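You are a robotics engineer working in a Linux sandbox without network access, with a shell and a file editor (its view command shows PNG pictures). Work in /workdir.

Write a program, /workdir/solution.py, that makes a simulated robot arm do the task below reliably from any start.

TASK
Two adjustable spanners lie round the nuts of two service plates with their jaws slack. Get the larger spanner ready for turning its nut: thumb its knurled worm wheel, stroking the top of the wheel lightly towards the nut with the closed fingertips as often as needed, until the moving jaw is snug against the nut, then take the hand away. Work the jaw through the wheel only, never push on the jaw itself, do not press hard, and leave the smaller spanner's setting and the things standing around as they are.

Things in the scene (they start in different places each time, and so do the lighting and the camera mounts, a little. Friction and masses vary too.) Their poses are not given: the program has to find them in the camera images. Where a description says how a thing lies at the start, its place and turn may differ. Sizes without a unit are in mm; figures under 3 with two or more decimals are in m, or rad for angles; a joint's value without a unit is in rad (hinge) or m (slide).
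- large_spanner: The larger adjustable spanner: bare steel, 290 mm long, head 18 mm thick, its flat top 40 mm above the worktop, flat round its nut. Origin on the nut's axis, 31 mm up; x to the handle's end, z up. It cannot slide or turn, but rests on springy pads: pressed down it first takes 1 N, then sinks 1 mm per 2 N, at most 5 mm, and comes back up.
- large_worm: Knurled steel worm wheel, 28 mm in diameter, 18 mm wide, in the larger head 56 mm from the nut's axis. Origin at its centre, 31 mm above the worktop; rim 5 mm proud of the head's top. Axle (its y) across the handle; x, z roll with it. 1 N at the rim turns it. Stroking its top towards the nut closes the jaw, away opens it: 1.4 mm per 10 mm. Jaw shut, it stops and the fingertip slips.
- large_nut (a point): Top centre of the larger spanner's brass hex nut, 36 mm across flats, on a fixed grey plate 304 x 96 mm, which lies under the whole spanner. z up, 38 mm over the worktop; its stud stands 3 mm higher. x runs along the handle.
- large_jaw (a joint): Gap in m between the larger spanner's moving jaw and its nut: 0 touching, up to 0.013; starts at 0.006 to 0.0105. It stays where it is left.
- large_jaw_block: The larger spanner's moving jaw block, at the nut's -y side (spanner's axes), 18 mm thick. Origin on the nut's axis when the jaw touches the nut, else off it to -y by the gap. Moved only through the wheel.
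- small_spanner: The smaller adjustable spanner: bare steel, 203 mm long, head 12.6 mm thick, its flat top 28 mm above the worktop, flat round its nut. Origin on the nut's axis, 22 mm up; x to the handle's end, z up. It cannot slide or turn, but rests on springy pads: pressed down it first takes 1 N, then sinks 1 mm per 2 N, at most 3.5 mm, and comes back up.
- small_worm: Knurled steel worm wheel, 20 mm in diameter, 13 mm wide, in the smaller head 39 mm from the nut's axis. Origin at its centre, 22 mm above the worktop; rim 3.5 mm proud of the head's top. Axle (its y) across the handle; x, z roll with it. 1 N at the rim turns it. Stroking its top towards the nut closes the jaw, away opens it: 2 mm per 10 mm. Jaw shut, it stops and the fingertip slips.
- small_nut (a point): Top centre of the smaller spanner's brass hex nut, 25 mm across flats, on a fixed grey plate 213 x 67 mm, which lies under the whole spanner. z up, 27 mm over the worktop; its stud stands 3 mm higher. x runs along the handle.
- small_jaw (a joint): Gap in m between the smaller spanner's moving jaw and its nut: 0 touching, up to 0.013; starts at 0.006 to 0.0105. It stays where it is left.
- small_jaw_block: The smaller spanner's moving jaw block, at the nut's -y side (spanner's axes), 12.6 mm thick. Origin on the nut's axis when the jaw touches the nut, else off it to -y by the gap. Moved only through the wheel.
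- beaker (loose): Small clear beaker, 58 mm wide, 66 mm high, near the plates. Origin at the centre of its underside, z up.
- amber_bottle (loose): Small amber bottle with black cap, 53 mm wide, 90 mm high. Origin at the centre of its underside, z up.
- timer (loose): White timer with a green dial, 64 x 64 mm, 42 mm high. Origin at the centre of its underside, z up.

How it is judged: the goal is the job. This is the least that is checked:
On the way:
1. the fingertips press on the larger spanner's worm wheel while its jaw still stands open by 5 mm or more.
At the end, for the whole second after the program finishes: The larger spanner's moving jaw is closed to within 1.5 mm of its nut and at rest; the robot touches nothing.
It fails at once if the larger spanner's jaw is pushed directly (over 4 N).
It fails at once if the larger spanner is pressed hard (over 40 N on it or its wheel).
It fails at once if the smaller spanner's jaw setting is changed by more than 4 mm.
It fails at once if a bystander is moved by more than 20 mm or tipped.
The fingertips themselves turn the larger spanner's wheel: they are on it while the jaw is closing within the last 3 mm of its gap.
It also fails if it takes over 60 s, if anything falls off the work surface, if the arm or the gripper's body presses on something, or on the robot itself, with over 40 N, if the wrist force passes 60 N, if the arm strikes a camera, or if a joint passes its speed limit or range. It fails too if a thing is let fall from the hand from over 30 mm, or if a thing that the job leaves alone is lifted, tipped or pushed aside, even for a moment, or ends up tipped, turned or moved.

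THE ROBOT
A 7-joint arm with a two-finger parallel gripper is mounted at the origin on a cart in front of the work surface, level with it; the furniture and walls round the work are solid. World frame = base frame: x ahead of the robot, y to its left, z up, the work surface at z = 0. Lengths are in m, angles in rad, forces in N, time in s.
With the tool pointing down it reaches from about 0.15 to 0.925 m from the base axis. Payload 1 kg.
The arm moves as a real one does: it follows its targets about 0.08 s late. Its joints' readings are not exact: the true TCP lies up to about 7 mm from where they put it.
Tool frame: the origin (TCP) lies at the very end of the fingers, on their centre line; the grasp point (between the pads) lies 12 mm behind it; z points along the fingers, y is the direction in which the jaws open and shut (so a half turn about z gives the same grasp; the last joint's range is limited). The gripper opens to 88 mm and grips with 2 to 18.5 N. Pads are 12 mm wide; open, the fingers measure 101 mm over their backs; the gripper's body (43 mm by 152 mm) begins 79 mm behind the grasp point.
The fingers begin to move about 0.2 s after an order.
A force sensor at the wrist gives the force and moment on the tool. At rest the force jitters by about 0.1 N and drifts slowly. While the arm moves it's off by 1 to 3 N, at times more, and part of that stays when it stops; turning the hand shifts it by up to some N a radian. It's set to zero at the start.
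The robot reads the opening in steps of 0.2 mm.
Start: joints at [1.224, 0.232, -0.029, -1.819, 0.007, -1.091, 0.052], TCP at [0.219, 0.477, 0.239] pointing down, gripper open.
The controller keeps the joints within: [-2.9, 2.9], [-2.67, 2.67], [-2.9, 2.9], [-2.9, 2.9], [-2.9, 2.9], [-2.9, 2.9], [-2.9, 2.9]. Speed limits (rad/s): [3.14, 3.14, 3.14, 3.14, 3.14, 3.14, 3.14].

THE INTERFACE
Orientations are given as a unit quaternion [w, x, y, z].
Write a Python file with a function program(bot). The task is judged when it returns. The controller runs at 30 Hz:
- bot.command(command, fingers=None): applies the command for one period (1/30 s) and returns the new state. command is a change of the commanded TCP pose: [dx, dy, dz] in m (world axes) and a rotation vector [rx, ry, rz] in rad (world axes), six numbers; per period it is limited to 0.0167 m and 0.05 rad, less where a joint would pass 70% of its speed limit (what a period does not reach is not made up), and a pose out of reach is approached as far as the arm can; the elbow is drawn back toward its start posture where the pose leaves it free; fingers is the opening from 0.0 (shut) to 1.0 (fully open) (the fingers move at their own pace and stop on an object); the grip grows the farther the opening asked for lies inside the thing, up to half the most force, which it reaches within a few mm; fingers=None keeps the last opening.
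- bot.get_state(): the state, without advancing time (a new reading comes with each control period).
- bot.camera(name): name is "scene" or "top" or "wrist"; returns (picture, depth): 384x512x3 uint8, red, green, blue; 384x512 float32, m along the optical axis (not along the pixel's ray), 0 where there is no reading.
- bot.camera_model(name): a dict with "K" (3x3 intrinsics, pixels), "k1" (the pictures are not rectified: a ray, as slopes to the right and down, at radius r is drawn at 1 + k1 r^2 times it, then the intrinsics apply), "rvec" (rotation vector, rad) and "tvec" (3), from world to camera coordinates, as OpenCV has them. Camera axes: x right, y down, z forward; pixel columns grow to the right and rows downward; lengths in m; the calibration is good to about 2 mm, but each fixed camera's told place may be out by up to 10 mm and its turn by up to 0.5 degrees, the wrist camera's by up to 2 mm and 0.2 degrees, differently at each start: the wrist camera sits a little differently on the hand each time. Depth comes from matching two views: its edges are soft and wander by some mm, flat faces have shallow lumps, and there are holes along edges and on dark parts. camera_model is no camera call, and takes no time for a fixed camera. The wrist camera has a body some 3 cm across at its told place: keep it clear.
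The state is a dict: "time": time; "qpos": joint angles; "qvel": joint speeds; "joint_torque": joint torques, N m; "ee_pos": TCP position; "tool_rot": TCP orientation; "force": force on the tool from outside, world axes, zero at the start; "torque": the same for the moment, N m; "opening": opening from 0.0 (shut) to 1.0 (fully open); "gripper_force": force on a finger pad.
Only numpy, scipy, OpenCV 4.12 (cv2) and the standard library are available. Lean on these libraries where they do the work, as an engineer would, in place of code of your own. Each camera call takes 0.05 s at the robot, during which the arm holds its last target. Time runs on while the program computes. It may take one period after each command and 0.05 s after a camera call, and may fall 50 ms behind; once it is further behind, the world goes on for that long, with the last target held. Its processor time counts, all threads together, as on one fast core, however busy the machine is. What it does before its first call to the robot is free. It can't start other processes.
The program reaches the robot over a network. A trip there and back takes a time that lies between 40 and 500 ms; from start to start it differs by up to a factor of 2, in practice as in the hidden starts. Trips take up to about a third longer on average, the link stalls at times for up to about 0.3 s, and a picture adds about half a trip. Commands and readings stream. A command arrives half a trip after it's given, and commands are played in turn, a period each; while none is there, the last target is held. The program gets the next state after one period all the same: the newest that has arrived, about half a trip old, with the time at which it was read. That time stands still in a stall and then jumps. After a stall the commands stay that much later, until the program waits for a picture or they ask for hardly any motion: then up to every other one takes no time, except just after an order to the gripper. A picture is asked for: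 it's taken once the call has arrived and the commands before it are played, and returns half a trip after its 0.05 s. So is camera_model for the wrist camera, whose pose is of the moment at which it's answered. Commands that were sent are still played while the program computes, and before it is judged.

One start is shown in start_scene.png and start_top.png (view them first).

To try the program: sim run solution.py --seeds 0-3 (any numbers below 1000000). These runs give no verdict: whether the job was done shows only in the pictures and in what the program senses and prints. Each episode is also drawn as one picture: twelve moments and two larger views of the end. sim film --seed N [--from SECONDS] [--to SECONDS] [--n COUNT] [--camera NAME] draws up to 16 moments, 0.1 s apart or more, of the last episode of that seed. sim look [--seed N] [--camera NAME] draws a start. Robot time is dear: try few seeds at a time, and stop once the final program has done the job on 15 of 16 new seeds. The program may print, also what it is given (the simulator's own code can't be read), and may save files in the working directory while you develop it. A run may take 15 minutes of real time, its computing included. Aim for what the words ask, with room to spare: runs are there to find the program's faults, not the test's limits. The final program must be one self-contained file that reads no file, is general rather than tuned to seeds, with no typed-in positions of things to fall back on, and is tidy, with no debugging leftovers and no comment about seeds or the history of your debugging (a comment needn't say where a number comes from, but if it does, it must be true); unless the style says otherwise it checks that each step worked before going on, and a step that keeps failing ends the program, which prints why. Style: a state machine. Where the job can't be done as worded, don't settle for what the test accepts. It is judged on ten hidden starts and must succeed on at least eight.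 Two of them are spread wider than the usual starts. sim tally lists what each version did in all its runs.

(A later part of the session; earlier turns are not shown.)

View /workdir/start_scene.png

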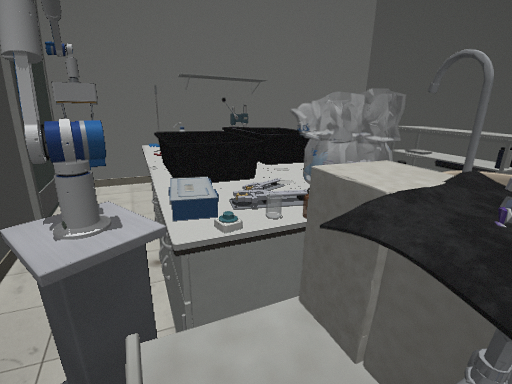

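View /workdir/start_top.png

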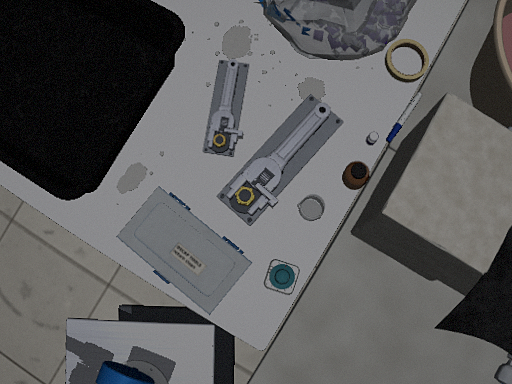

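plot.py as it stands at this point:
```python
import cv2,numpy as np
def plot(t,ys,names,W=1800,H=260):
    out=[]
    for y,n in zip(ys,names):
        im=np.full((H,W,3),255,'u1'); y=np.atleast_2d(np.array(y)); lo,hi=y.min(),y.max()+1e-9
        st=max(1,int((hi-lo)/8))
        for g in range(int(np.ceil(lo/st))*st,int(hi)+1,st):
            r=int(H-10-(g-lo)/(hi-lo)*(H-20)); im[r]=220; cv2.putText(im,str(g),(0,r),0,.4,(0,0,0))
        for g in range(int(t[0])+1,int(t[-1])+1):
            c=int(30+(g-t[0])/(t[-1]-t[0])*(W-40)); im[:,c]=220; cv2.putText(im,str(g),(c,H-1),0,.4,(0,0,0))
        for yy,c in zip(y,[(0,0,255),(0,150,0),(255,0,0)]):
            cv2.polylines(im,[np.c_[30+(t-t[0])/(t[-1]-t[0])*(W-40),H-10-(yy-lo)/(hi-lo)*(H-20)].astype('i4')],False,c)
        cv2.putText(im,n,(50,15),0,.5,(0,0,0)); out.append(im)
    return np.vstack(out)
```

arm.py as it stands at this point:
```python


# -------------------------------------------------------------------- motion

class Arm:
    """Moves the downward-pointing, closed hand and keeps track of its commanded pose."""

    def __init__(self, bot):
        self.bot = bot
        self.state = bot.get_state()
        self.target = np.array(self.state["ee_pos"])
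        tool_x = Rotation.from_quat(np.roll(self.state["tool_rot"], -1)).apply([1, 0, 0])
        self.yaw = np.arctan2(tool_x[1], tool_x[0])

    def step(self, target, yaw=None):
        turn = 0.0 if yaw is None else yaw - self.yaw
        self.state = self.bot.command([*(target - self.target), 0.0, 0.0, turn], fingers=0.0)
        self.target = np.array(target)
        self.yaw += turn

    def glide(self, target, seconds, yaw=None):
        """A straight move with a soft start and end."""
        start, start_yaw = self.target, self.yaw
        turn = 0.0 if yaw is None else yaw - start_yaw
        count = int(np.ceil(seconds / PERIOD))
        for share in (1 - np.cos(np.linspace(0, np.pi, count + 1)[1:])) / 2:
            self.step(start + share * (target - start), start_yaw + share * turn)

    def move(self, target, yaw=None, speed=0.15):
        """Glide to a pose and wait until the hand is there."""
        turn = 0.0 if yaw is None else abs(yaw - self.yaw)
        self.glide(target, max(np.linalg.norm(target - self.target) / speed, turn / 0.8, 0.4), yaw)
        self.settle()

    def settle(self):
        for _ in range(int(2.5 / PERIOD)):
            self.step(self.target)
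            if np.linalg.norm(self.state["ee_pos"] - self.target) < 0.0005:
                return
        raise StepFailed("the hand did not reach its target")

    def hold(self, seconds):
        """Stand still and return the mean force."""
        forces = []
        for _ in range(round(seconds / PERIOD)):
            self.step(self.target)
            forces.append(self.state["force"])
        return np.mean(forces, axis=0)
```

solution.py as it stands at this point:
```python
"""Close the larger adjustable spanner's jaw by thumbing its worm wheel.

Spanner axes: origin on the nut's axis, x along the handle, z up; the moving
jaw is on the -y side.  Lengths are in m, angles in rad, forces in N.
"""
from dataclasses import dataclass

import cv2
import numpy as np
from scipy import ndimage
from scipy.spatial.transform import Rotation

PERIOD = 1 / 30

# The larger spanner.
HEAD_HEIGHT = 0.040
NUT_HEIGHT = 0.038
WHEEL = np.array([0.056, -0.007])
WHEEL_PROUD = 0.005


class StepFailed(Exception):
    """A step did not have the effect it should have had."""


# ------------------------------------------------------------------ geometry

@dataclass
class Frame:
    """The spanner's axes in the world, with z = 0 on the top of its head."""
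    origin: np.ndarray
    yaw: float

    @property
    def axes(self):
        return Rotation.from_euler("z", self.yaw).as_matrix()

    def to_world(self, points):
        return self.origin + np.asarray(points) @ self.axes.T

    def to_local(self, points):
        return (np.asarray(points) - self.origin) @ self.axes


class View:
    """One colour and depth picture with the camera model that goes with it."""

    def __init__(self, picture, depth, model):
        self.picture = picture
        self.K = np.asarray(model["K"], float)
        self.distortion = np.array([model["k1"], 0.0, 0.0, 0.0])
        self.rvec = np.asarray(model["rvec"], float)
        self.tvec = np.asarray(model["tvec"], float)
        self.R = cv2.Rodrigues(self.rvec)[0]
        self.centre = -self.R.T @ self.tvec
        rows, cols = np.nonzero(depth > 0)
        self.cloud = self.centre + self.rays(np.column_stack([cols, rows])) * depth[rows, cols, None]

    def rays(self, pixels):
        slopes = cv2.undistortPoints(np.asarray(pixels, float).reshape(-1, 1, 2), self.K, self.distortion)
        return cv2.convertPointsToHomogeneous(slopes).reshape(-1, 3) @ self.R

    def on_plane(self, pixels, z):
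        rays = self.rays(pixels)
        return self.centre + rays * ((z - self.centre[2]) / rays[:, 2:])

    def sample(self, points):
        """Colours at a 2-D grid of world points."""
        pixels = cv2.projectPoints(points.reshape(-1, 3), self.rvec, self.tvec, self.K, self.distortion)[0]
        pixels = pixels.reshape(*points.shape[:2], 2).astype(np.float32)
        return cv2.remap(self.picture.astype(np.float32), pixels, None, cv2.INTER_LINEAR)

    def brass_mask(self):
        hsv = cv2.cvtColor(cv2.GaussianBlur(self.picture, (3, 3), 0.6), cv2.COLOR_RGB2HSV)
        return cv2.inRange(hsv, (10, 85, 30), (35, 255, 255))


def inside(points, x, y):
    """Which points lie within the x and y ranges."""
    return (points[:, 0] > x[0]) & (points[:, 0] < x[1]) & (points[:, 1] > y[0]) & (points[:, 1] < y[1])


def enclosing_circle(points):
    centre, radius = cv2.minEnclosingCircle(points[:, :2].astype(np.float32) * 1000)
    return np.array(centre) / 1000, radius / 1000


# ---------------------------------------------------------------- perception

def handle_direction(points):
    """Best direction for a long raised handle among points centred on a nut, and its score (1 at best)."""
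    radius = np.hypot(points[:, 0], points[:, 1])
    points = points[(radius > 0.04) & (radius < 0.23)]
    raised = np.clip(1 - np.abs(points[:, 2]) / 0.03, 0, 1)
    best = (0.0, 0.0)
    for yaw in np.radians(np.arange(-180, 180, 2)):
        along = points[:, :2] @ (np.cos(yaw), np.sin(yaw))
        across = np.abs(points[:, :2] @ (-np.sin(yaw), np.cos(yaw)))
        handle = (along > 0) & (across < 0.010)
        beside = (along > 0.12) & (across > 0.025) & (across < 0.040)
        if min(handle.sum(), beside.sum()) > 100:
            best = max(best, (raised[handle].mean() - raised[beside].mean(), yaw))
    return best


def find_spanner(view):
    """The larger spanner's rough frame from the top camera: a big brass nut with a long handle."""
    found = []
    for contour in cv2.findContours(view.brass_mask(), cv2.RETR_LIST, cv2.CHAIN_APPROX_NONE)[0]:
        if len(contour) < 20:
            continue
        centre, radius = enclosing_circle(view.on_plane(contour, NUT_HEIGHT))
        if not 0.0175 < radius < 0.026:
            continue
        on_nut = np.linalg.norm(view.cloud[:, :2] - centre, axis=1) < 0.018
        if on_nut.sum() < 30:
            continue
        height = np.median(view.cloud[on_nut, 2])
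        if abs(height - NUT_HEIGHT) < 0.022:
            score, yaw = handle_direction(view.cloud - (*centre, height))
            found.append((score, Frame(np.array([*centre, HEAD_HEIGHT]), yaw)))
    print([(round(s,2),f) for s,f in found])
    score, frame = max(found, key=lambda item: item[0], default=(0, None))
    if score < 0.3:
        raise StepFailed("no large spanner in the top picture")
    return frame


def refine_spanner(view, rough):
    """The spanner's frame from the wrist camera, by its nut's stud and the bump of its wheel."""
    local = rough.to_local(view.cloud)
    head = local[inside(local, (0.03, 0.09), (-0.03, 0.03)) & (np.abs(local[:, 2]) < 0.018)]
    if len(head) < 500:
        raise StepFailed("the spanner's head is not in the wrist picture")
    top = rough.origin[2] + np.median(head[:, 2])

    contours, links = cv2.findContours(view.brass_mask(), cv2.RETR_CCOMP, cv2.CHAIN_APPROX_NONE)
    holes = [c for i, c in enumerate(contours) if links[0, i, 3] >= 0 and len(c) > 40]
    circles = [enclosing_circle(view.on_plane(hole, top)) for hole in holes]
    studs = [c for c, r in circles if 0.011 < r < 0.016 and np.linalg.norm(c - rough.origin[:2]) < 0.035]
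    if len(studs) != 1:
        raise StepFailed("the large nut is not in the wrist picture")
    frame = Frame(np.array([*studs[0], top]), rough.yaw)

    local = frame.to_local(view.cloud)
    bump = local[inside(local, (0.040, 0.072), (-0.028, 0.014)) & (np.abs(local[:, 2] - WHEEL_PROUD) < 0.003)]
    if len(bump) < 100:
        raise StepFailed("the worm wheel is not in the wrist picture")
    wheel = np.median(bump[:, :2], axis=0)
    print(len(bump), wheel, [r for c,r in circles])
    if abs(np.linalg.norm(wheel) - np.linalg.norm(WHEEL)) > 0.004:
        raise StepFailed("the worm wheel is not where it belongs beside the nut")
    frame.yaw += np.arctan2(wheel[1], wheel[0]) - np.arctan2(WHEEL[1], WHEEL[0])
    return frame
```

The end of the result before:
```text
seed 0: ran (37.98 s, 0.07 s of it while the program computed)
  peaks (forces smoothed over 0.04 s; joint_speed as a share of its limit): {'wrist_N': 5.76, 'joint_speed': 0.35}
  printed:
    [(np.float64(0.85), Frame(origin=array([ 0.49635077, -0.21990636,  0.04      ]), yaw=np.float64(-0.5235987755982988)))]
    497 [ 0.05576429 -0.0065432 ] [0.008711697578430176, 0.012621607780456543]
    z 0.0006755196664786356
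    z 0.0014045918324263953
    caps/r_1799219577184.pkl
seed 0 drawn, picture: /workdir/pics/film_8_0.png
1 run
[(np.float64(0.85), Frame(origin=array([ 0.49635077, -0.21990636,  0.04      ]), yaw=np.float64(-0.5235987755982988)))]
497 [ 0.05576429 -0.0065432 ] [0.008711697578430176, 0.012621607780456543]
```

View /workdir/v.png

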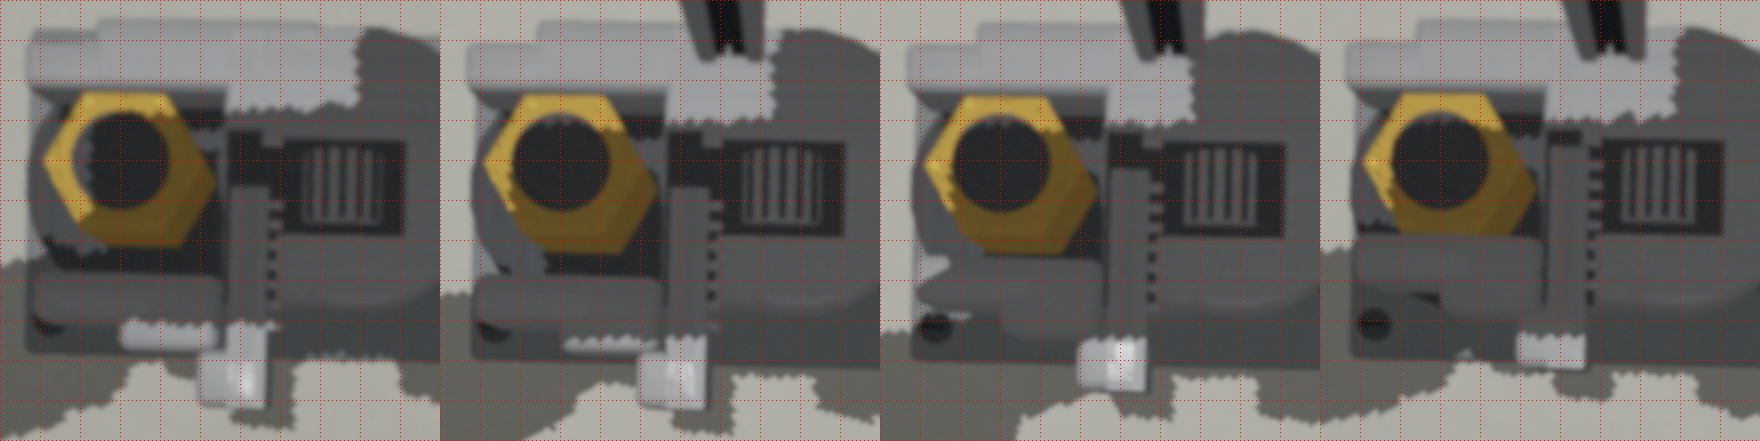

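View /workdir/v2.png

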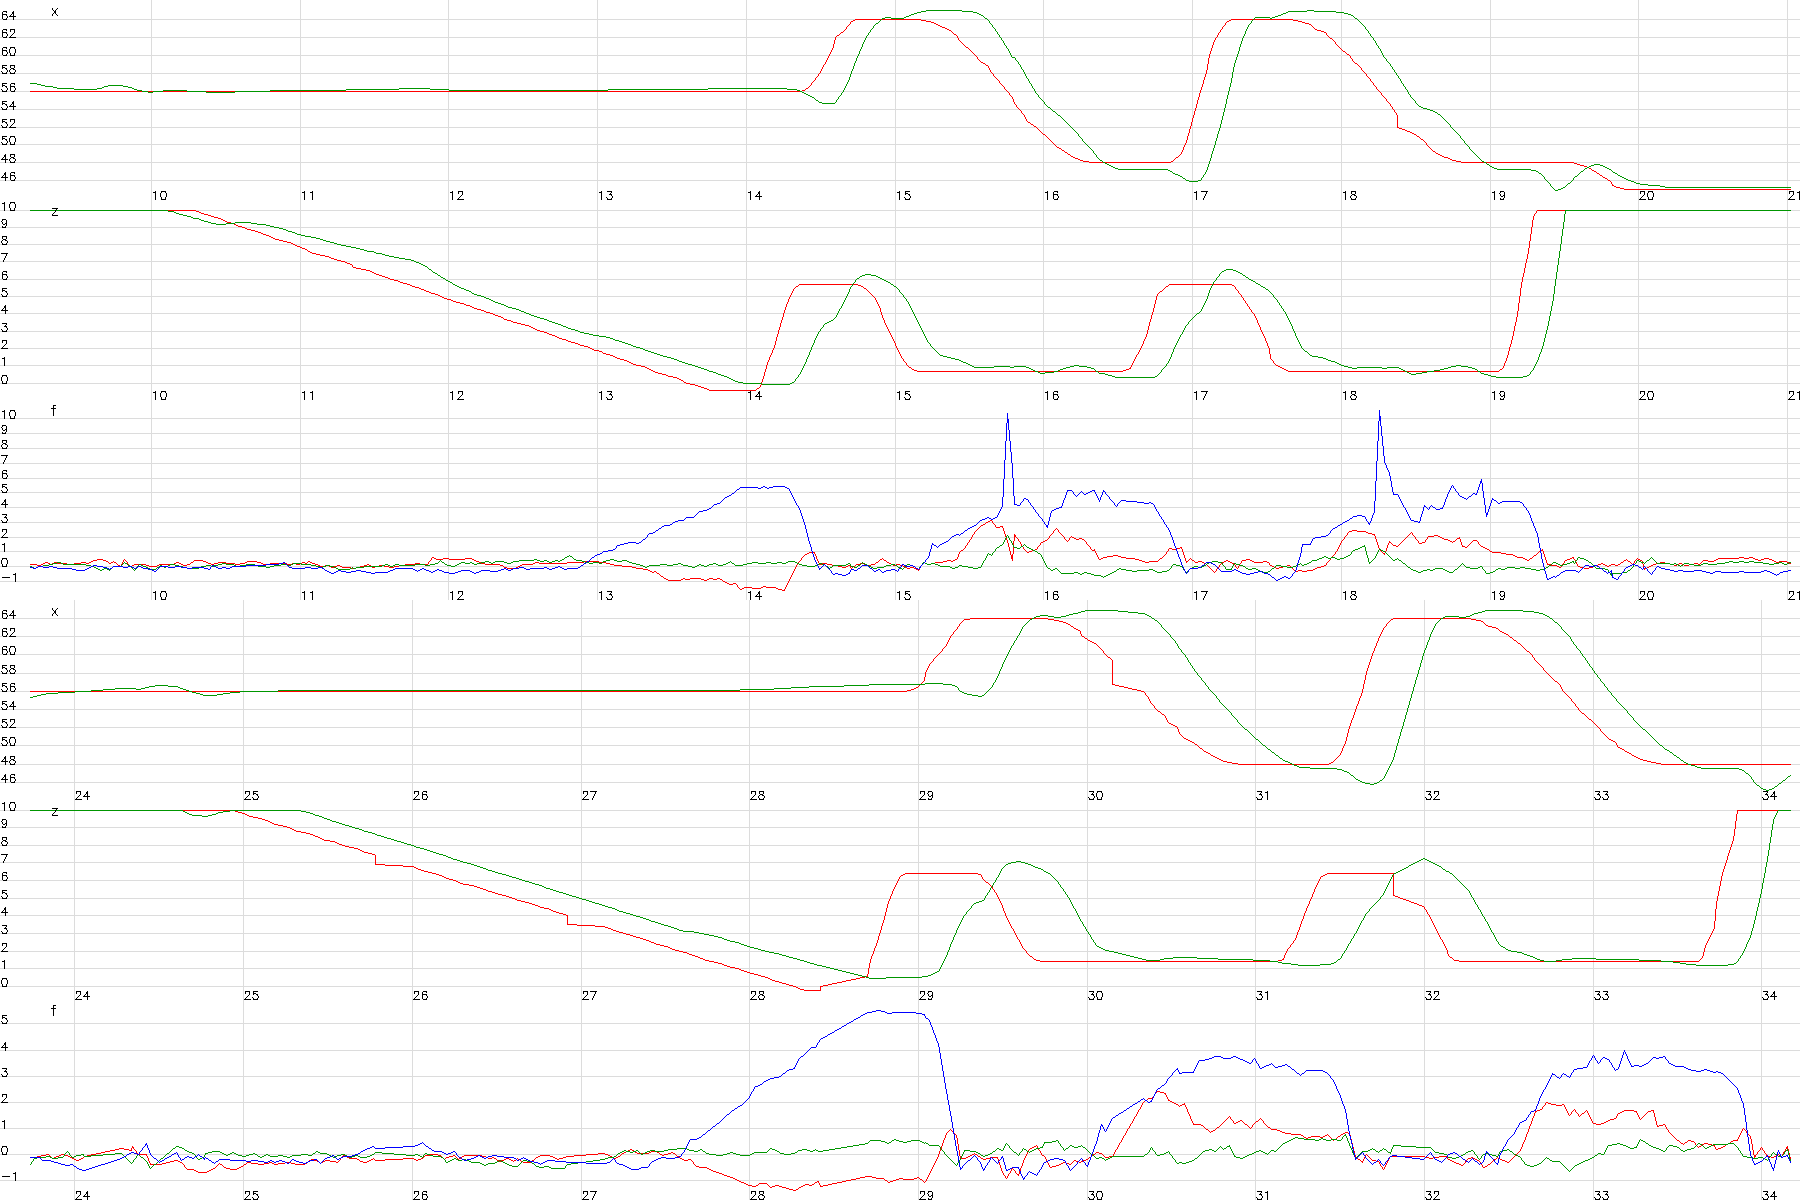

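```bash
cd /workdir; cat > m2.py <<'E'
from solution import *
import pickle,glob
d=pickle.load(open(sorted(glob.glob('caps/cap*'))[0],'rb')); V=View(*d['top'][0],d['top'][1]); ref=cv2.cvtColor(V.picture,cv2.COLOR_RGB2GRAY).astype('f4')
C=V.cloud; tall=C[(C[:,2]>.125)&(C[:,0]>.3)]
for f in sorted(glob.glob('pics/look*')):
    im=cv2.imread(f)[...,::-1].copy(); g=cv2.cvtColor(im,cv2.COLOR_RGB2GRAY).astype('f4')
    r=cv2.matchTemplate(g[0:260,0:220],ref[25:225,25:195],cv2.TM_CCOEFF_NORMED); sh=np.array(cv2.minMaxLoc(r)[3])-25
    V.picture=im
    for c in cv2.findContours(V.brass_mask(),cv2.RETR_EXTERNAL,cv2.CHAIN_APPROX_NONE)[0]:
        if len(c)<20: continue
        ce,rad=enclosing_circle(V.on_plane(c-sh,.038))
        if .0175<rad<.0245 and ce[1]>-.42:
            dd=np.linalg.norm(tall[:,:2]-ce,axis=1); k=tall[:,1]>ce[1]
            print(f,sh,ce.round(3),round(rad,4),'left',dd[k].min().round(3),'right',dd[~k].min().round(3))
E
python3 m2.py
```

```text
pics/look_10.png [10 -1] [ 0.373 -0.239] 0.0193 left 0.299 right 0.219
pics/look_11.png [9 0] [ 0.461 -0.239] 0.0202 left 0.255 right 0.239
pics/look_12.png [ 8 11] [ 0.444 -0.21 ] 0.0209 left 0.24 right 0.26
pics/look_13.png [10  6] [ 0.524 -0.154] 0.0204 left 0.15 right 0.221
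pics/look_14.png [14  1] [ 0.445 -0.276] 0.021 left 0.275 right 0.198
pics/look_15.png [6 2] [ 0.444 -0.161] 0.0211 left 0.198 right 0.292
pics/look_16.png [16  4] [ 0.492 -0.265] 0.0207 left 0.228 right 0.217
pics/look_17.png [ 7 10] [ 0.487 -0.234] 0.0206 left 0.237 right 0.228
pics/look_18.png [0 7] [ 0.434 -0.194] 0.021 left 0.232 right 0.272
pics/look_19.png [5 8] [ 0.512 -0.064] 0.0198 left 0.079 right 0.161
pics/look_20.png [13 10] [ 0.458 -0.213] 0.0204 left 0.235 right 0.262
pics/look_21.png [ 4 -5] [ 0.475 -0.119] 0.021 left 0.146 right 0.281
pics/look_22.png [13  0] [ 0.398 -0.224] 0.0199 left 0.274 right 0.236
pics/look_23.png [ 5 -3] [ 0.537 -0.083] 0.0205 left 0.083 right 0.252
pics/look_24.png [7 7] [ 0.51  -0.084] 0.0203 left 0.098 right 0.271
pics/look_25.png [ 6 -6] [ 0.382 -0.168] 0.0204 left 0.232 right 0.29
pics/look_26.png [-3  8] [ 0.493 -0.145] 0.0211 left 0.159 right 0.252
pics/look_27.png [11 13] [ 0.516 -0.127] 0.0213 left 0.132 right 0.241
pics/look_28.png [15 -4] [ 0.445 -0.099] 0.0203 left 0.142 right 0.317
pics/look_29.png [7 0] [ 0.379 -0.275] 0.0207 left 0.329 right 0.183
pics/look_30.png [3 7] [ 0.469 -0.186] 0.0208 left 0.206 right 0.261
pics/look_31.png [15 18] [ 0.418 -0.303] 0.0203 left 0.29 right 0.163
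pics/look_8.png [-2  8] [ 0.548 -0.148] 0.0209 left 0.131 right 0.204
pics/look_9.png [12 10] [ 0.495 -0.104] 0.0214 left 0.123 right 0.272
```

```bash
cd /workdir; sed -i 's/WHEEL = np.array(\[0.056, -0.007\])/WHEEL = np.array([0.056, -0.006])/' solution.py; cat > m2.py <<'E'
from solution import *
import pickle,glob
pics,log=pickle.load(open(sorted(glob.glob('caps/r_*'))[-1],'rb'))
r=find_spanner(View(*pics[0][:3])); items=[(View(*pics[i][:3]),r) for i in (2,4)]
for f in sorted(glob.glob('caps/w_*')):
  top,_,out,log=pickle.load(open(f,'rb')); items.append((View(*out[1][:3]),find_spanner(View(*top))))
row=[]
for V,r in items:
    F=refine_spanner(V,r);X,Y=np.meshgrid(np.arange(.02,.075,.00006),np.arange(-.04,.02,.00006)[::-1])
    im=V.sample(F.to_world(np.dstack([X,Y,X*0]))); im=np.clip(im/np.percentile(im,70)*170,0,255).astype('u1')
    for k in range(12):
        im[min(int(k*5/.06),999),::6]=(255,0,0); im[::6,min(int(k*5/.06),916)]=(255,0,0)
        cv2.putText(im,str(20-5*k),(0,int(k*5/.06)),0,.5,(255,255,0));cv2.putText(im,str(20+5*k),(int(k*5/.06),12),0,.5,(255,255,0))
    row.append(im)
cv2.imwrite('v.png',np.vstack([np.hstack(row[:2]),np.hstack(row[2:])])[...,::-1])
E
python3 m2.py
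```

View /workdir/v.png

```text
[(np.float64(0.85), Frame(origin=array([ 0.49635077, -0.21990636,  0.04      ]), yaw=np.float64(-0.5235987755982988)))]
[(np.float64(0.87), Frame(origin=array([ 0.36101666, -0.28383386,  0.04      ]), yaw=np.float64(-0.4188790204786391)))]
[(np.float64(0.85), Frame(origin=array([ 0.49635077, -0.21990636,  0.04      ]), yaw=np.float64(-0.5235987755982988)))]
618 [ 0.0550888 -0.0072725] [0.01267973804473877]
634 [ 0.05528377 -0.00721473] [0.012760759353637696]
1037 [ 0.05581236 -0.00721388] [0.012804883003234863]
922 [ 0.05570323 -0.00651132] [0.012627655982971192, 0.00847969150543213]
```

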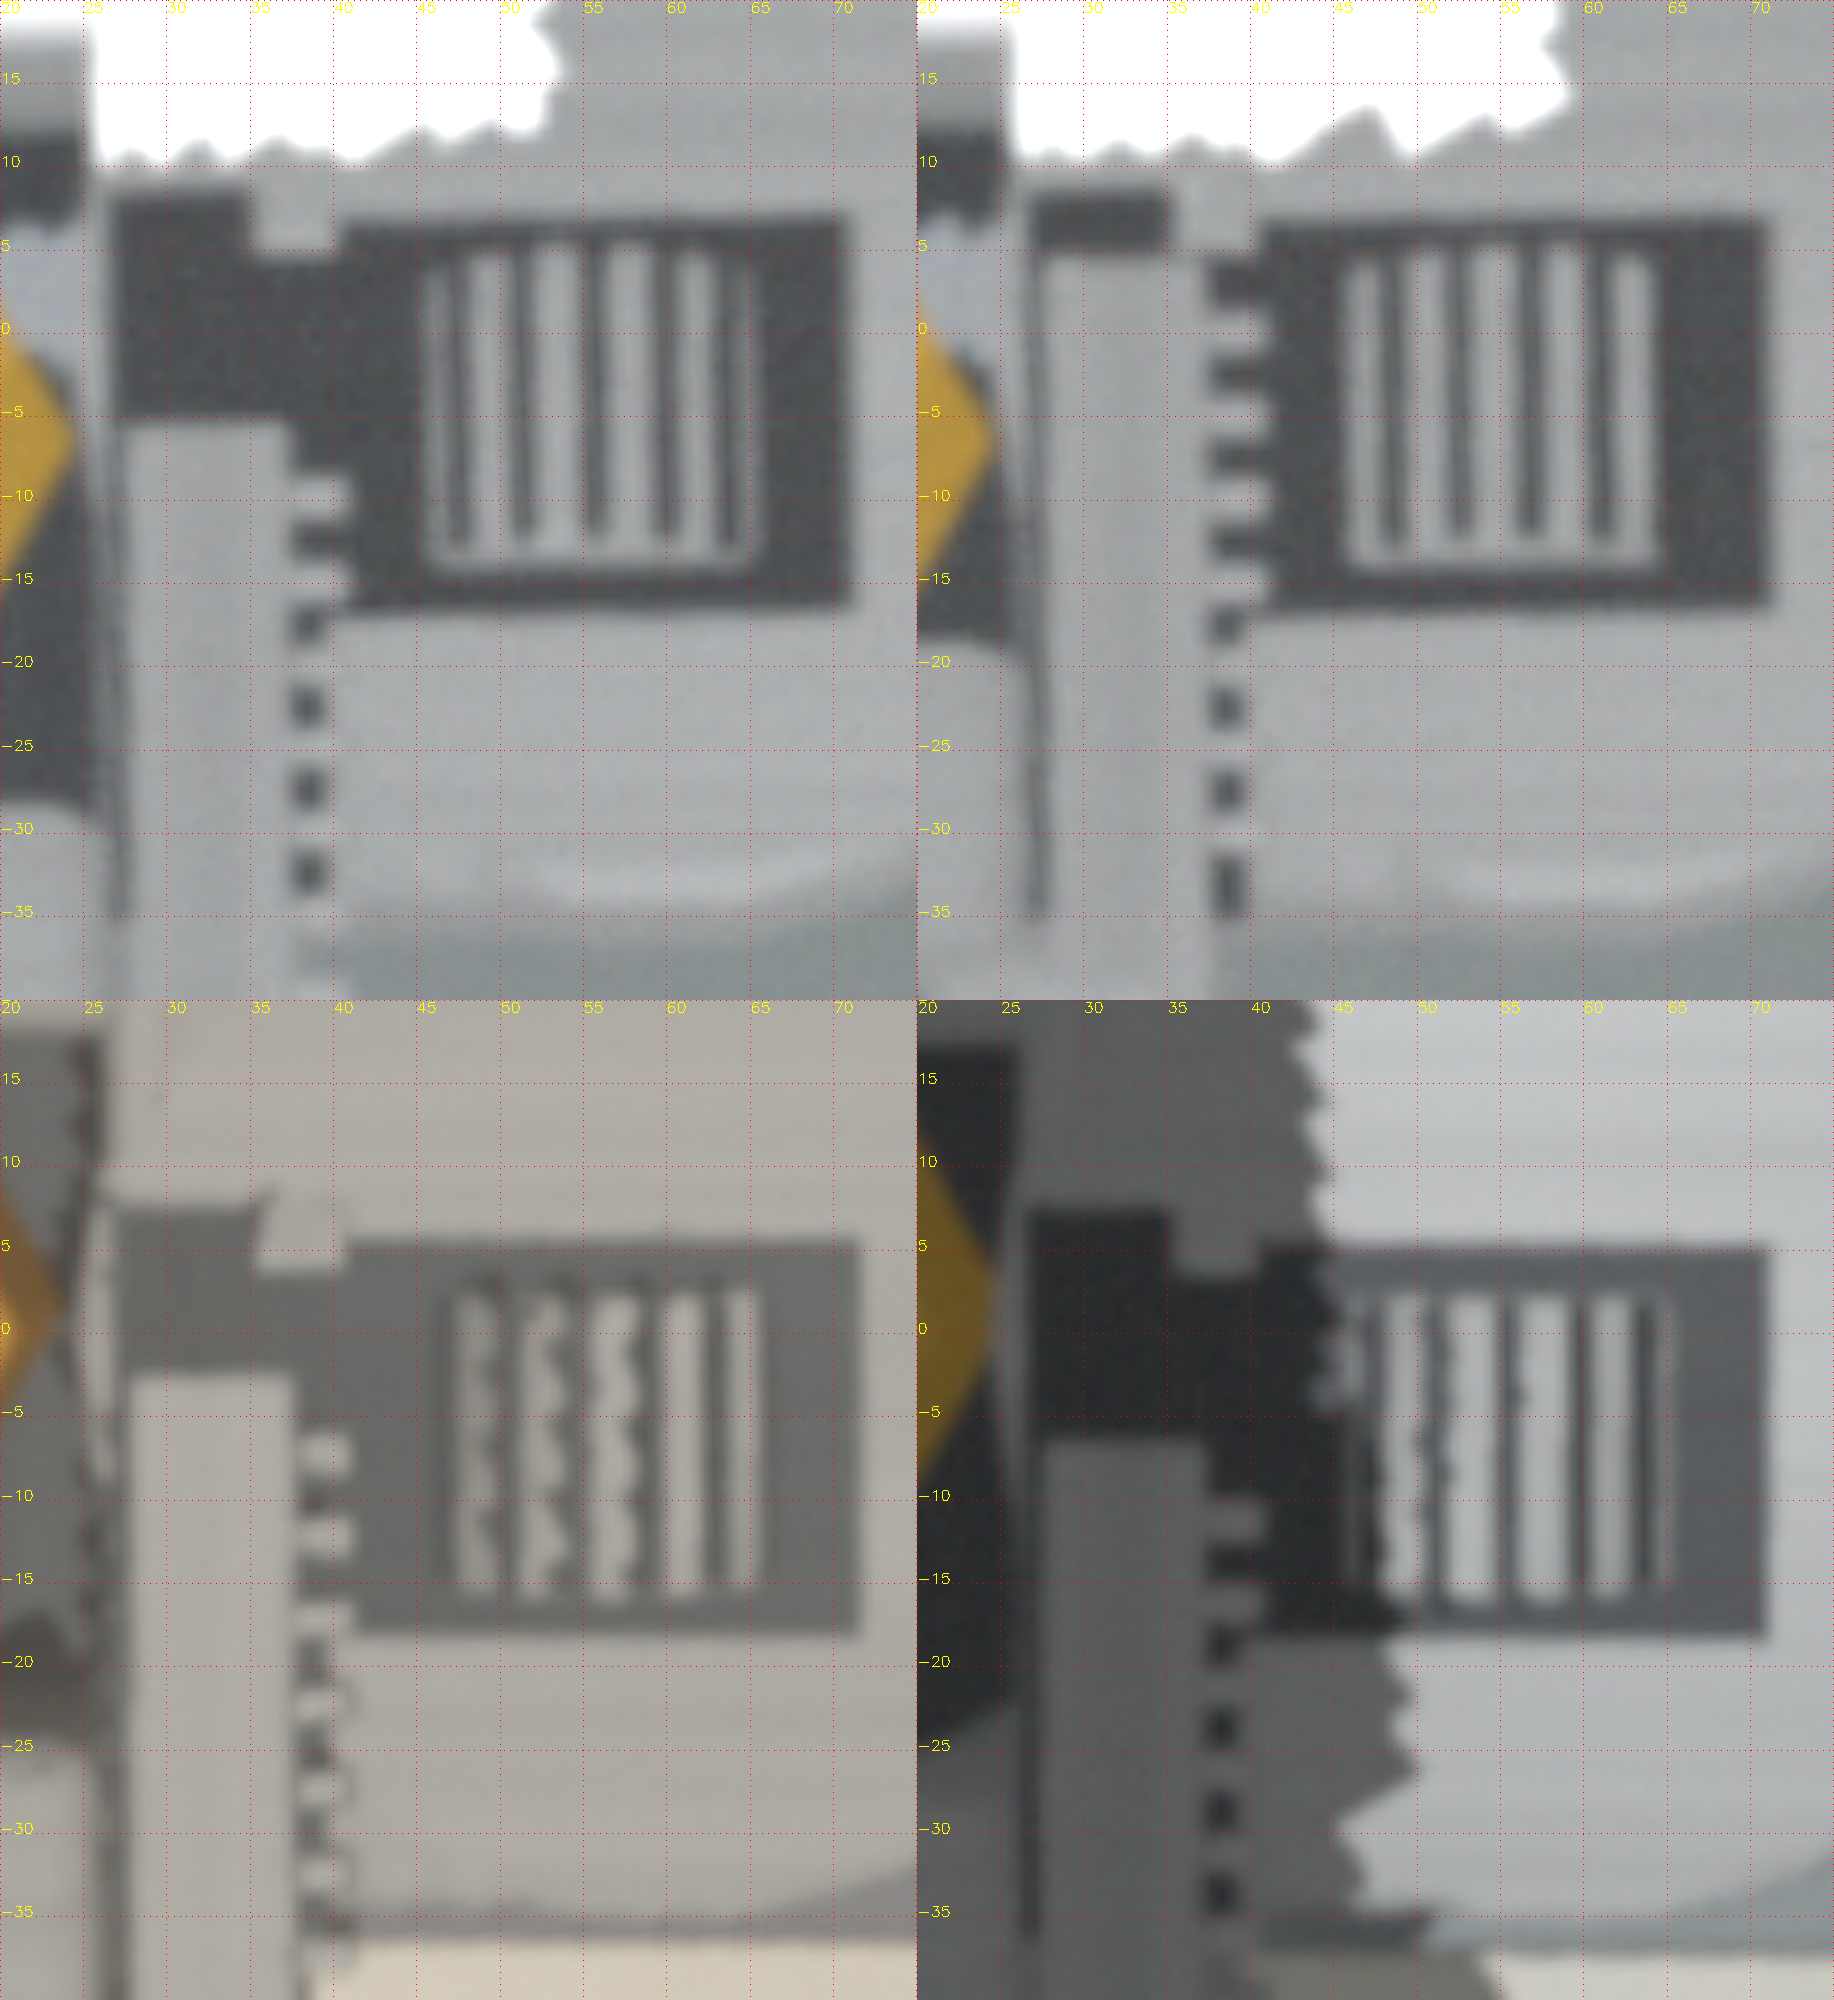

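```bash
cd /workdir; cat > solution.py <<'E'
"""Close the larger adjustable spanner's jaw by thumbing its worm wheel.

The top camera finds the spanner, the wrist camera places its wheel and reads
the jaw's gap off the rack, and the force sensor sets how deep the strokes go.

Spanner axes: origin on the nut's axis, level with the top of the head; x along
the handle, z up; the moving jaw is on the -y side.
Lengths are in m, angles in rad and forces in N unless a name says otherwise.
"""
from collections import Counter, deque
from dataclasses import dataclass
from enum import Enum, auto

import cv2
import numpy as np
from scipy import ndimage, optimize
from scipy.spatial.transform import Rotation

PERIOD = 1 / 30
UP = np.array([0.0, 0.0, 1.0])

# The larger spanner.
HEAD_HEIGHT = 0.040
NUT_HEIGHT = 0.038
WHEEL = np.array([0.056, -0.0063, 0.0])
WHEEL_PROUD = 0.005
PAD_STIFFNESS = 2000.0
MAX_GAP = 0.013

# Edges on the head's top as (start, end), each with bright steel on its left
# and a dark recess on its right.  The rack is listed with the jaw shut.
HEAD_EDGES_MM = [
    ((28.0, 7.5), (34.0, 7.5)),                    # end of the rack's slot
    ((42.0, 5.5), (47.0, 5.5)),                    # window round the wheel
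    ((65.0, 5.5), (70.0, 5.5)),
    ((71.2, 4.0), (71.2, -17.0)),
    ((70.0, -18.2), (42.0, -18.2)),
]
RACK_EDGES_MM = (
    [((35.0, 3.6), (29.0, 3.6))]                   # end of the rack
    + [((39.5, y), (38.5, y)) for y in (0.3, -4.7, -9.7, -14.7)]    # flanks of its teeth
    + [((38.5, y), (39.5, y)) for y in (-2.3, -7.3, -12.3, -17.3)]
)

# The hand.  Held askew, the seam between the fingers does not catch on the wheel.
HAND_TURNS = np.radians([-60, -120, -90, 60, 120])
HAND_BOXES = [((0.0, 0.0), (0.022, 0.076)),        # body: centre and half size in tool x, y
              ((0.050, -0.012), (0.045, 0.020))]   # camera
BODY_LOWEST = 0.125
WRIST_RANGE = 2.5
GOOD_CLEARANCE = 0.035
LEAST_CLEARANCE = 0.010
TRAVEL_HEIGHT = 0.28
LOOK_HEIGHT = 0.065

# Stroking.
HALF_STROKE = 0.008
LIFT = 0.006
GAP_PER_STROKE = 0.0022
PRESS_FORCE = 4.0
MAX_PRESS_FORCE = 7.0
GUARD_FORCE = 16.0
SNUG_GAP = 0.0004

MAX_TRIES = 3
DEADLINE = 53.0


class StepFailed(Exception):
    """A step did not have the effect it should have had."""


# ------------------------------------------------------------------ geometry

@dataclass
class Frame:
    """Upright axes in the world."""
    origin: np.ndarray
    yaw: float

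    @property
    def axes(self):
        return Rotation.from_euler("z", self.yaw).as_matrix()

    def to_world(self, points):
        return self.origin + np.asarray(points) @ self.axes.T

    def to_local(self, points):
        return (np.asarray(points) - self.origin) @ self.axes


def wrap(angle):
    return (angle + np.pi) % (2 * np.pi) - np.pi


class View:
    """One colour and depth picture with the camera model that goes with it."""

    def __init__(self, picture, depth, model):
        self.picture = picture
        self.K = np.asarray(model["K"], float)
        self.distortion = np.array([model["k1"], 0.0, 0.0, 0.0])
        self.rvec = np.asarray(model["rvec"], float)
        self.tvec = np.asarray(model["tvec"], float)
        self.R = cv2.Rodrigues(self.rvec)[0]
        self.centre = -self.R.T @ self.tvec
        rows, cols = np.nonzero(depth > 0)
        self.cloud = self.centre + self.rays(np.column_stack([cols, rows])) * depth[rows, cols, None]

    def rays(self, pixels):
        slopes = cv2.undistortPoints(np.asarray(pixels, float).reshape(-1, 1, 2), self.K, self.distortion)
        return cv2.convertPointsToHomogeneous(slopes).reshape(-1, 3) @ self.R

    def on_plane(self, pixels, z):
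        rays = self.rays(pixels)
        return self.centre + rays * ((z - self.centre[2]) / rays[:, 2:])

    def colours(self, grid):
        """The picture resampled at a 2-D grid of world points."""
        pixels = cv2.projectPoints(grid.reshape(-1, 3), self.rvec, self.tvec, self.K, self.distortion)[0]
        pixels = pixels.reshape(*grid.shape[:2], 2).astype(np.float32)
        return cv2.remap(self.picture.astype(np.float32), pixels, None, cv2.INTER_LINEAR)


# ---------------------------------------------------------------- perception

def handle_direction(points):
    """Score (1 at best) and direction of a long raised handle among points centred on a nut's top."""
    radius = np.hypot(points[:, 0], points[:, 1])
    points = points[(radius > 0.04) & (radius < 0.23)]
    raised = np.clip(1 - np.abs(points[:, 2]) / 0.03, 0, 1)
    best = (0.0, 0.0)
    for yaw in np.radians(np.arange(-180, 180, 2)):
        along = points[:, :2] @ (np.cos(yaw), np.sin(yaw))
        across = np.abs(points[:, :2] @ (-np.sin(yaw), np.cos(yaw)))
        handle = (along > 0) & (across < 0.010)
        beside = (along > 0.12) & (across > 0.025) & (across < 0.040)
        if min(handle.sum(), beside.sum()) > 100:
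            best = max(best, (raised[handle].mean() - raised[beside].mean(), yaw))
    return best


def find_spanner(view):
    """The larger spanner's rough frame from the top camera: a big brass nut with a long handle."""
    hsv = cv2.cvtColor(cv2.GaussianBlur(view.picture, (3, 3), 0.6), cv2.COLOR_RGB2HSV)
    found = []
    for least_saturation in (85, 115, 60):
        brass = cv2.inRange(hsv, (10, least_saturation, 30), (35, 255, 255))
        for contour in cv2.findContours(brass, cv2.RETR_EXTERNAL, cv2.CHAIN_APPROX_NONE)[0]:
            if len(contour) < 20:
                continue
            outline = view.on_plane(contour, NUT_HEIGHT)[:, :2].astype(np.float32)
            centre_mm, radius_mm = cv2.minEnclosingCircle(outline * 1000)
            if not 17.5 < radius_mm < 26:
                continue
            centre = np.array(centre_mm) / 1000
            heights = view.cloud[np.linalg.norm(view.cloud[:, :2] - centre, axis=1) < 0.018, 2]
            if len(heights) > 30 and abs(np.median(heights) - NUT_HEIGHT) < 0.022:
                score, yaw = handle_direction(view.cloud - (*centre, np.median(heights)))
                found.append((score, yaw, *centre))
        if found and max(found)[0] > 0.55:
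            _, yaw, x, y = max(found)
            return Frame(np.array([x, y, HEAD_HEIGHT]), yaw)
    raise StepFailed("no large spanner in the top picture")


def choose_hand_yaw(view, spanner):
    """A hand angle in the wrist's range that keeps body and camera clear of tall things."""
    wheel = spanner.to_world(WHEEL)
    bearing = np.arctan2(wheel[1], wheel[0])
    tall = view.cloud[view.cloud[:, 2] > BODY_LOWEST]
    options = []
    for turn in HAND_TURNS:
        twist = wrap(spanner.yaw + turn - bearing)
        if abs(twist) > WRIST_RANGE:
            continue
        points = Frame(wheel, bearing + twist).to_local(tall)[:, :2]
        distances = np.min([np.linalg.norm(np.maximum(np.abs(points - centre) - half, 0), axis=1)
                            for centre, half in HAND_BOXES], axis=0)
        clearance = np.sort(distances)[10] if len(tall) > 10 else np.inf    # skips stray depth readings
        options.append((min(clearance, GOOD_CLEARANCE), bearing + twist))
    clearance, yaw = max(options, key=lambda option: option[0])
    if clearance < LEAST_CLEARANCE:
        raise StepFailed("no room for the hand above the wheel")
    return yaw


def find_wheel(view, rough):
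    """The rough frame, shifted so that its wheel lies on the bump seen in the wrist camera's depth."""
    points = rough.to_local(view.cloud)
    points = points[np.all(np.abs(points - WHEEL) < (0.030, 0.030, 0.018), axis=1)]
    if len(points) < 1000:
        raise StepFailed("the spanner's head is not in the wrist picture")
    top = np.median(points[:, 2])
    bump = points[np.abs(points[:, 2] - top - WHEEL_PROUD) < 0.0025]
    if len(bump) < 100:
        raise StepFailed("the worm wheel is not in the wrist picture")
    wheel = np.array([*np.median(bump[:, :2], axis=0), top])
    return Frame(rough.to_world(wheel - WHEEL), rough.yaw)


class HeadMap:
    """Log brightness of the head's top, for matching edges alike in light and in shadow.

    Places are complex numbers x + iy in mm, in the axes of the given frame.
    """
    CORNER = 15 - 45j
    CELL = 0.25

    def __init__(self, view, frame):
        rows, cols = np.mgrid[:260, :270]
        places = (self.CORNER + self.CELL * (cols + 1j * rows)) / 1000
        grid = frame.to_world(np.dstack([places.real, places.imag, np.zeros(places.shape)]))
        self.image = np.log(view.colours(grid).mean(axis=2) + 5)

    def at(self, places):
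        cells = (places - self.CORNER) / self.CELL
        return ndimage.map_coordinates(self.image, [cells.imag, cells.real], order=1, mode="nearest")

    def match(self, edges, shift, turn):
        """How well edges fit (1 at best), turned about the wheel and shifted; takes arrays of poses."""
        places, normals = [], []
        for start, end in edges:
            start, end = complex(*start), complex(*end)
            along = np.linspace(start, end, round(abs(end - start)) + 1)
            places.extend(along)
            normals.extend([0.6j * (end - start) / abs(end - start)] * len(along))
        pivot = complex(*WHEEL[:2]) * 1000
        spin = np.exp(1j * np.asarray(turn))[..., None]
        places = pivot + (np.array(places) - pivot) * spin + np.asarray(shift)[..., None]
        normals = np.array(normals) * spin
        return np.tanh((self.at(places + normals) - self.at(places - normals)) / 0.3).mean(axis=-1)


def fit_head(view, frame):
    """The frame, corrected so that the wheel's window and the rack's slot match the picture."""
    head = HeadMap(view, frame)

    def misfit(pose):
        return -head.match(HEAD_EDGES_MM, pose[0] + 1j * pose[1], np.radians(pose[2]))

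    poses = np.mgrid[-3:3:13j, -3:3:13j, -6:6:9j].reshape(3, -1)
    start = poses[:, np.argmin(misfit(poses))]
    simplex = np.vstack([start, start + np.diag([0.3, 0.3, 0.8])])
    fit = optimize.minimize(misfit, start, method="Nelder-Mead",
                            options={"initial_simplex": simplex, "xatol": 0.03, "fatol": 0.002})
    if -fit.fun < 0.4:
        raise StepFailed("the wheel's window does not match the wrist picture")
    wheel = frame.to_world(WHEEL + np.array([*fit.x[:2], 0]) / 1000)
    turned = Frame(wheel, frame.yaw + np.radians(fit.x[2]))
    return Frame(turned.to_world(-WHEEL), turned.yaw)


def measure_gap(view, frame):
    """The jaw's gap: how far the rack lies from its shut position."""
    gaps_mm = np.arange(-1.0, MAX_GAP * 1000 + 1, 0.05)
    scores = HeadMap(view, frame).match(RACK_EDGES_MM, -1j * gaps_mm, 0.0)
    if scores.max() < 0.35:
        raise StepFailed("the jaw's rack does not match the wrist picture")
    return gaps_mm[np.argmax(scores)] / 1000


# -------------------------------------------------------------------- motion

class Arm:
    """Moves the closed, downward-pointing hand and keeps track of its commanded pose."""

    def __init__(self, bot):
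        self.bot = bot
        self.state = bot.get_state()
        self.loads = deque([0.0], maxlen=4)
        self.guarded = True
        self.yaw = 0.0
        self.adopt_pose()

    def adopt_pose(self):
        """Take the measured pose as the commanded one."""
        self.target = np.array(self.state["ee_pos"])
        tool_x = Rotation.from_quat(np.roll(self.state["tool_rot"], -1)).apply([1, 0, 0])
        self.yaw += wrap(np.arctan2(tool_x[1], tool_x[0]) - self.yaw)

    def step(self, target, yaw=None):
        turn = 0.0 if yaw is None else yaw - self.yaw
        self.state = self.bot.command([*(target - self.target), 0.0, 0.0, turn], fingers=0.0)
        self.target = np.array(target)
        self.yaw += turn
        self.loads.append(np.linalg.norm(self.state["force"]))
        if self.guarded and min(self.loads) > GUARD_FORCE:
            raise StepFailed("the hand met too much resistance")

    def glide(self, target, seconds, yaw=None):
        """A straight move with a soft start and end."""
        start, start_yaw = self.target, self.yaw
        turn = 0.0 if yaw is None else yaw - start_yaw
        count = int(np.ceil(seconds / PERIOD))
        for share in (1 - np.cos(np.linspace(0, np.pi, count + 1)[1:])) / 2:
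            self.step(start + share * (target - start), start_yaw + share * turn)

    def move(self, target, yaw=None, speed=0.12):
        """Glide to a pose and wait until the hand is there."""
        turn = 0.0 if yaw is None else abs(yaw - self.yaw)
        self.glide(target, max(np.linalg.norm(target - self.target) / speed, turn / 0.8, 0.4), yaw)
        for _ in range(round(3.0 / PERIOD)):
            self.step(self.target)
            if np.linalg.norm(self.state["ee_pos"] - self.target) < 0.001:
                return
        raise StepFailed("the hand did not reach its target")

    def hold(self, seconds):
        """Stand still and return the mean upward force."""
        forces = []
        for _ in range(round(seconds / PERIOD)):
            self.step(self.target)
            forces.append(self.state["force"][2])
        return np.mean(forces)

    def back_off(self):
        """Rise out of any contact."""
        self.guarded = False
        self.glide(self.target + 0.02 * UP, 0.5)
        self.hold(1.0)
        self.adopt_pose()
        self.guarded = True


# ------------------------------------------------------------- state machine

class State(Enum):
    SURVEY = auto()
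    APPROACH = auto()
    INSPECT = auto()
    TOUCH = auto()
    STROKE = auto()
    WITHDRAW = auto()
    DONE = auto()


class Job:
    """Each state's method checks its own result and returns the next state, or raises StepFailed."""

    def __init__(self, bot):
        self.bot = bot
        self.arm = Arm(bot)
        self.failures = Counter()
        self.spanner = None
        self.hand_yaw = None
        self.gap = None
        self.stroked = False
        self.press_force = PRESS_FORCE
        self.press_height = None

    def run(self):
        # state: (its method, the state to go on with if it fails)
        table = {
            State.SURVEY: (self.survey, State.SURVEY),
            State.APPROACH: (self.approach, State.APPROACH),
            State.INSPECT: (self.inspect, State.INSPECT),
            State.TOUCH: (self.touch, State.INSPECT),
            State.STROKE: (self.stroke, State.INSPECT),
            State.WITHDRAW: (self.withdraw, State.WITHDRAW),
        }
        state = State.SURVEY
        while state is not State.DONE:
            action, retry = table[state]
            try:
                state = action()
            except StepFailed as reason:
                print(f"{state.name} failed: {reason}")
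                self.arm.back_off()
                self.failures[state] += 1
                if self.failures[state] >= MAX_TRIES or self.out_of_time():
                    print(f"Giving up in {state.name}: {reason}")
                    return
                state = retry
        print(f"Done: the jaw is snug (gap read as {self.gap * 1000:.2f} mm) and the hand is clear")

    def out_of_time(self):
        return self.arm.state["time"] > DEADLINE

    def look(self, camera):
        return View(*self.bot.camera(camera), self.bot.camera_model(camera))

    def over_wheel(self, height, along=0.0):
        return self.spanner.to_world(WHEEL + (along, 0.0, height))

    def survey(self):
        view = self.look("top")
        self.spanner = find_spanner(view)
        self.hand_yaw = choose_hand_yaw(view, self.spanner)
        return State.APPROACH

    def approach(self):
        self.arm.glide(np.array([*self.arm.target[:2], TRAVEL_HEIGHT]), 0.6)
        self.arm.move(self.over_wheel(TRAVEL_HEIGHT - HEAD_HEIGHT), self.hand_yaw, speed=0.25)
        return State.INSPECT

    def inspect(self):
        """Place the wheel and read the gap.  A retry looks from elsewhere, which moves the hand's shadow."""
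        retries = self.failures[State.INSPECT]
        self.arm.move(self.over_wheel(LOOK_HEIGHT + 0.015 * retries, along=0.012 * retries), self.hand_yaw)
        self.arm.hold(0.2)
        view = self.look("wrist")
        self.spanner = fit_head(view, find_wheel(view, self.spanner))
        before, self.gap = self.gap, measure_gap(view, self.spanner)
        print(f"Jaw gap {self.gap * 1000:.2f} mm")
        if self.gap < SNUG_GAP:
            return State.WITHDRAW
        if self.stroked:
            self.stroked = False
            self.press_force = min(self.press_force + 1.5, MAX_PRESS_FORCE)
            if before - self.gap < SNUG_GAP:
                raise StepFailed("the strokes did not move the jaw")
        return State.TOUCH

    def touch(self):
        """Feel for the top of the wheel, and work out the height that gives the stroking force."""
        arm = self.arm
        arm.move(self.over_wheel(WHEEL_PROUD + 0.006), speed=0.06)
        unloaded = arm.hold(0.3)
        floor = self.over_wheel(WHEEL_PROUD - 0.008)[2]
        give_up = arm.state["time"] + 10.0
        while arm.target[2] > floor and arm.state["time"] < give_up:
            # The target never runs far ahead of the last reading, so a late reading cannot cause a hard press.
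            lead = arm.state["ee_pos"][2] - arm.target[2]
            arm.step(arm.target - (0.005 * PERIOD if lead < 0.0018 else 0.0) * UP)
            if arm.state["force"][2] - unloaded < 2.0:
                continue
            arm.hold(0.5)
            load = arm.hold(0.2) - unloaded
            if load > 2.5:
                height = self.spanner.to_local(arm.state["ee_pos"])[2]
                self.press_height = height + (load - self.press_force) / PAD_STIFFNESS
                return State.STROKE
        raise StepFailed("the fingertips did not meet the wheel")

    def stroke(self):
        """Stroke towards the nut often enough to bring the jaw to its stop; INSPECT checks the result."""
        arm = self.arm
        low, high = self.press_height, self.press_height + LIFT
        arm.glide(self.over_wheel(high), 0.35)
        self.stroked = True
        for _ in range(int(np.ceil(self.gap / GAP_PER_STROKE + 0.5))):
            if self.out_of_time():
                raise StepFailed("out of time")
            arm.glide(self.over_wheel(high, HALF_STROKE), 0.45)
            arm.glide(self.over_wheel(low, HALF_STROKE), 0.4)
            arm.glide(self.over_wheel(low, -HALF_STROKE), 1.1)
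            arm.glide(self.over_wheel(high, -HALF_STROKE), 0.4)
        return State.INSPECT

    def withdraw(self):
        self.arm.move(self.over_wheel(0.15))
        return State.DONE


def program(bot):
    Job(bot).run()
E
cat > ana.py <<'E'
from solution import *
import solution as S, pickle,glob,sys,time
from plot import plot
def ortho(V,F):
    X,Y=np.meshgrid(np.arange(-.03,.08,.0003),np.arange(-.065,.035,.0003)[::-1])
    im=V.colours(F.to_world(np.dstack([X,Y,X*0]))); return (255*(im/255)**.7).astype('u1')
def meas(V,r):
    t=time.time(); W=find_wheel(V,r); F=fit_head(V,W); g=measure_gap(V,F); t=time.time()-t
    H=HeadMap(V,F); gs=np.arange(-1,14,.05); sc=H.match(RACK_EDGES_MM,-1j*gs,0.)
    print('   gap %.2f head %.2f rack %.2f second %.2f'%(g*1e3,H.match(HEAD_EDGES_MM,0j,0.),sc.max(),sc[abs(gs-g*1e3)>1.5].max()),'bump',(F.to_local(W.to_world(WHEEL))-WHEEL).round(4)[:2]*1e3,'moved',((F.to_world(WHEEL)-r.to_world(WHEEL))*1e3).round(1),'dyaw %.1f t %.2f'%(np.degrees(F.yaw-r.yaw),t))
    im=ortho(V,F); cv2.putText(im,'%.2f'%(g*1e3),(5,20),0,.7,(255,0,0),2)
    return F,im
if __name__=='__main__':
    tiles=[];pl=[]
    for f in sorted(glob.glob('caps/r_*'))[-int(sys.argv[1]):]:
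        pics,log=pickle.load(open(f,'rb')); T=View(*pics[0][:3]); F=find_spanner(T)
        print(f,F.origin.round(3),'yaw %.0f turn %.0f'%(np.degrees(F.yaw),np.degrees(choose_hand_yaw(T,F)-F.yaw)),'q7 %.2f'%abs(log[:,-1]).max())
        for i,p in enumerate(pics[1:]):
            F,im=meas(View(*p[:3]),F); tiles.append(im)
            if i==0: F0=F
        L=log[pics[1][4]+20:pics[-1][4]]; e=F0.to_local(L[:,4:7])*1e3; fo=(L[:,7:10]-L[20,7:10])@F0.axes
        print('   lowest %.1f  max raw F %.1f'%(e[:,2].min(),np.linalg.norm(fo,axis=1).max()))
        pl.append(plot(L[:,0],[[fo[:,0],np.minimum(e[:,2],10),fo[:,2]]],['fx red, z green, fz blue'],H=200))
    while len(tiles)%4: tiles.append(tiles[0]*0)
    cv2.imwrite('v.png',np.vstack([np.hstack(tiles[i:i+4]) for i in range(0,len(tiles),4)])[...,::-1]); cv2.imwrite('v2.png',np.vstack(pl))
E
python3 ana.py 1; python3 -c "
from ana import *
for f in sorted(glob.glob('caps/w_*')):
  top,_,out,log=pickle.load(open(f,'rb')); r=find_spanner(View(*top))
  for i in (0,1,2,4): meas(View(*out[i][:3]),r)
"
```

```text
caps/r_1799219577184.pkl [ 0.496 -0.22   0.04 ] yaw -30 turn -60 q7 1.74
   gap 10.05 head 0.88 rack 0.80 second 0.41 bump [ 0.1 -0.4] moved [-1.7  3.4  7.2] dyaw -0.4 t 0.07
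   gap 10.00 head 0.89 rack 0.84 second 0.41 bump [-0.7 -0.7] moved [-0.3 -0.2 -0.3] dyaw -0.3 t 0.05
   gap 5.05 head 0.89 rack 0.84 second 0.54 bump [-0.4 -0.3] moved [ 0.  -0.3 -0.2] dyaw 0.5 t 0.06
   gap 0.15 head 0.90 rack 0.85 second 0.57 bump [-0.2 -0.8] moved [-0.   0.7  0.2] dyaw -0.2 t 0.06
   lowest -0.1  max raw F 10.8
   gap 6.20 head 0.70 rack 0.61 second 0.36 bump [0.1 0.3] moved [  6.7 -10.1   4.5] dyaw -1.2 t 0.06
   gap 6.30 head 0.80 rack 0.74 second 0.45 bump [-0.4  0.2] moved [  6.9 -10.4   4.7] dyaw -1.2 t 0.05
   gap 6.35 head 0.80 rack 0.74 second 0.46 bump [-0.2 -0.1] moved [  7.  -10.3   5. ] dyaw -1.2 t 0.06
   gap 6.05 head 0.80 rack 0.77 second 0.47 bump [-0.6 -0.1] moved [ 11.5 -11.9   5. ] dyaw -1.1 t 0.05
   gap 10.05 head 0.85 rack 0.75 second 0.36 bump [0.1 0.2] moved [-5.5  3.1  6.6] dyaw -0.9 t 0.06
   gap 10.00 head 0.93 rack 0.85 second 0.44 bump [0.  0.3] moved [-5.5  2.8  6.5] dyaw -0.5 t 0.05
   gap 9.95 head 0.92 rack 0.82 second 0.40 bump [0.3 0.1] moved [-5.1  2.8  6.8] dyaw -0.5 t 0.06
   gap 9.90 head 0.88 rack 0.83 second 0.40 bump [ 0.5 -0.5] moved [-1.6  3.5  6.8] dyaw -0.1 t 0.06
```

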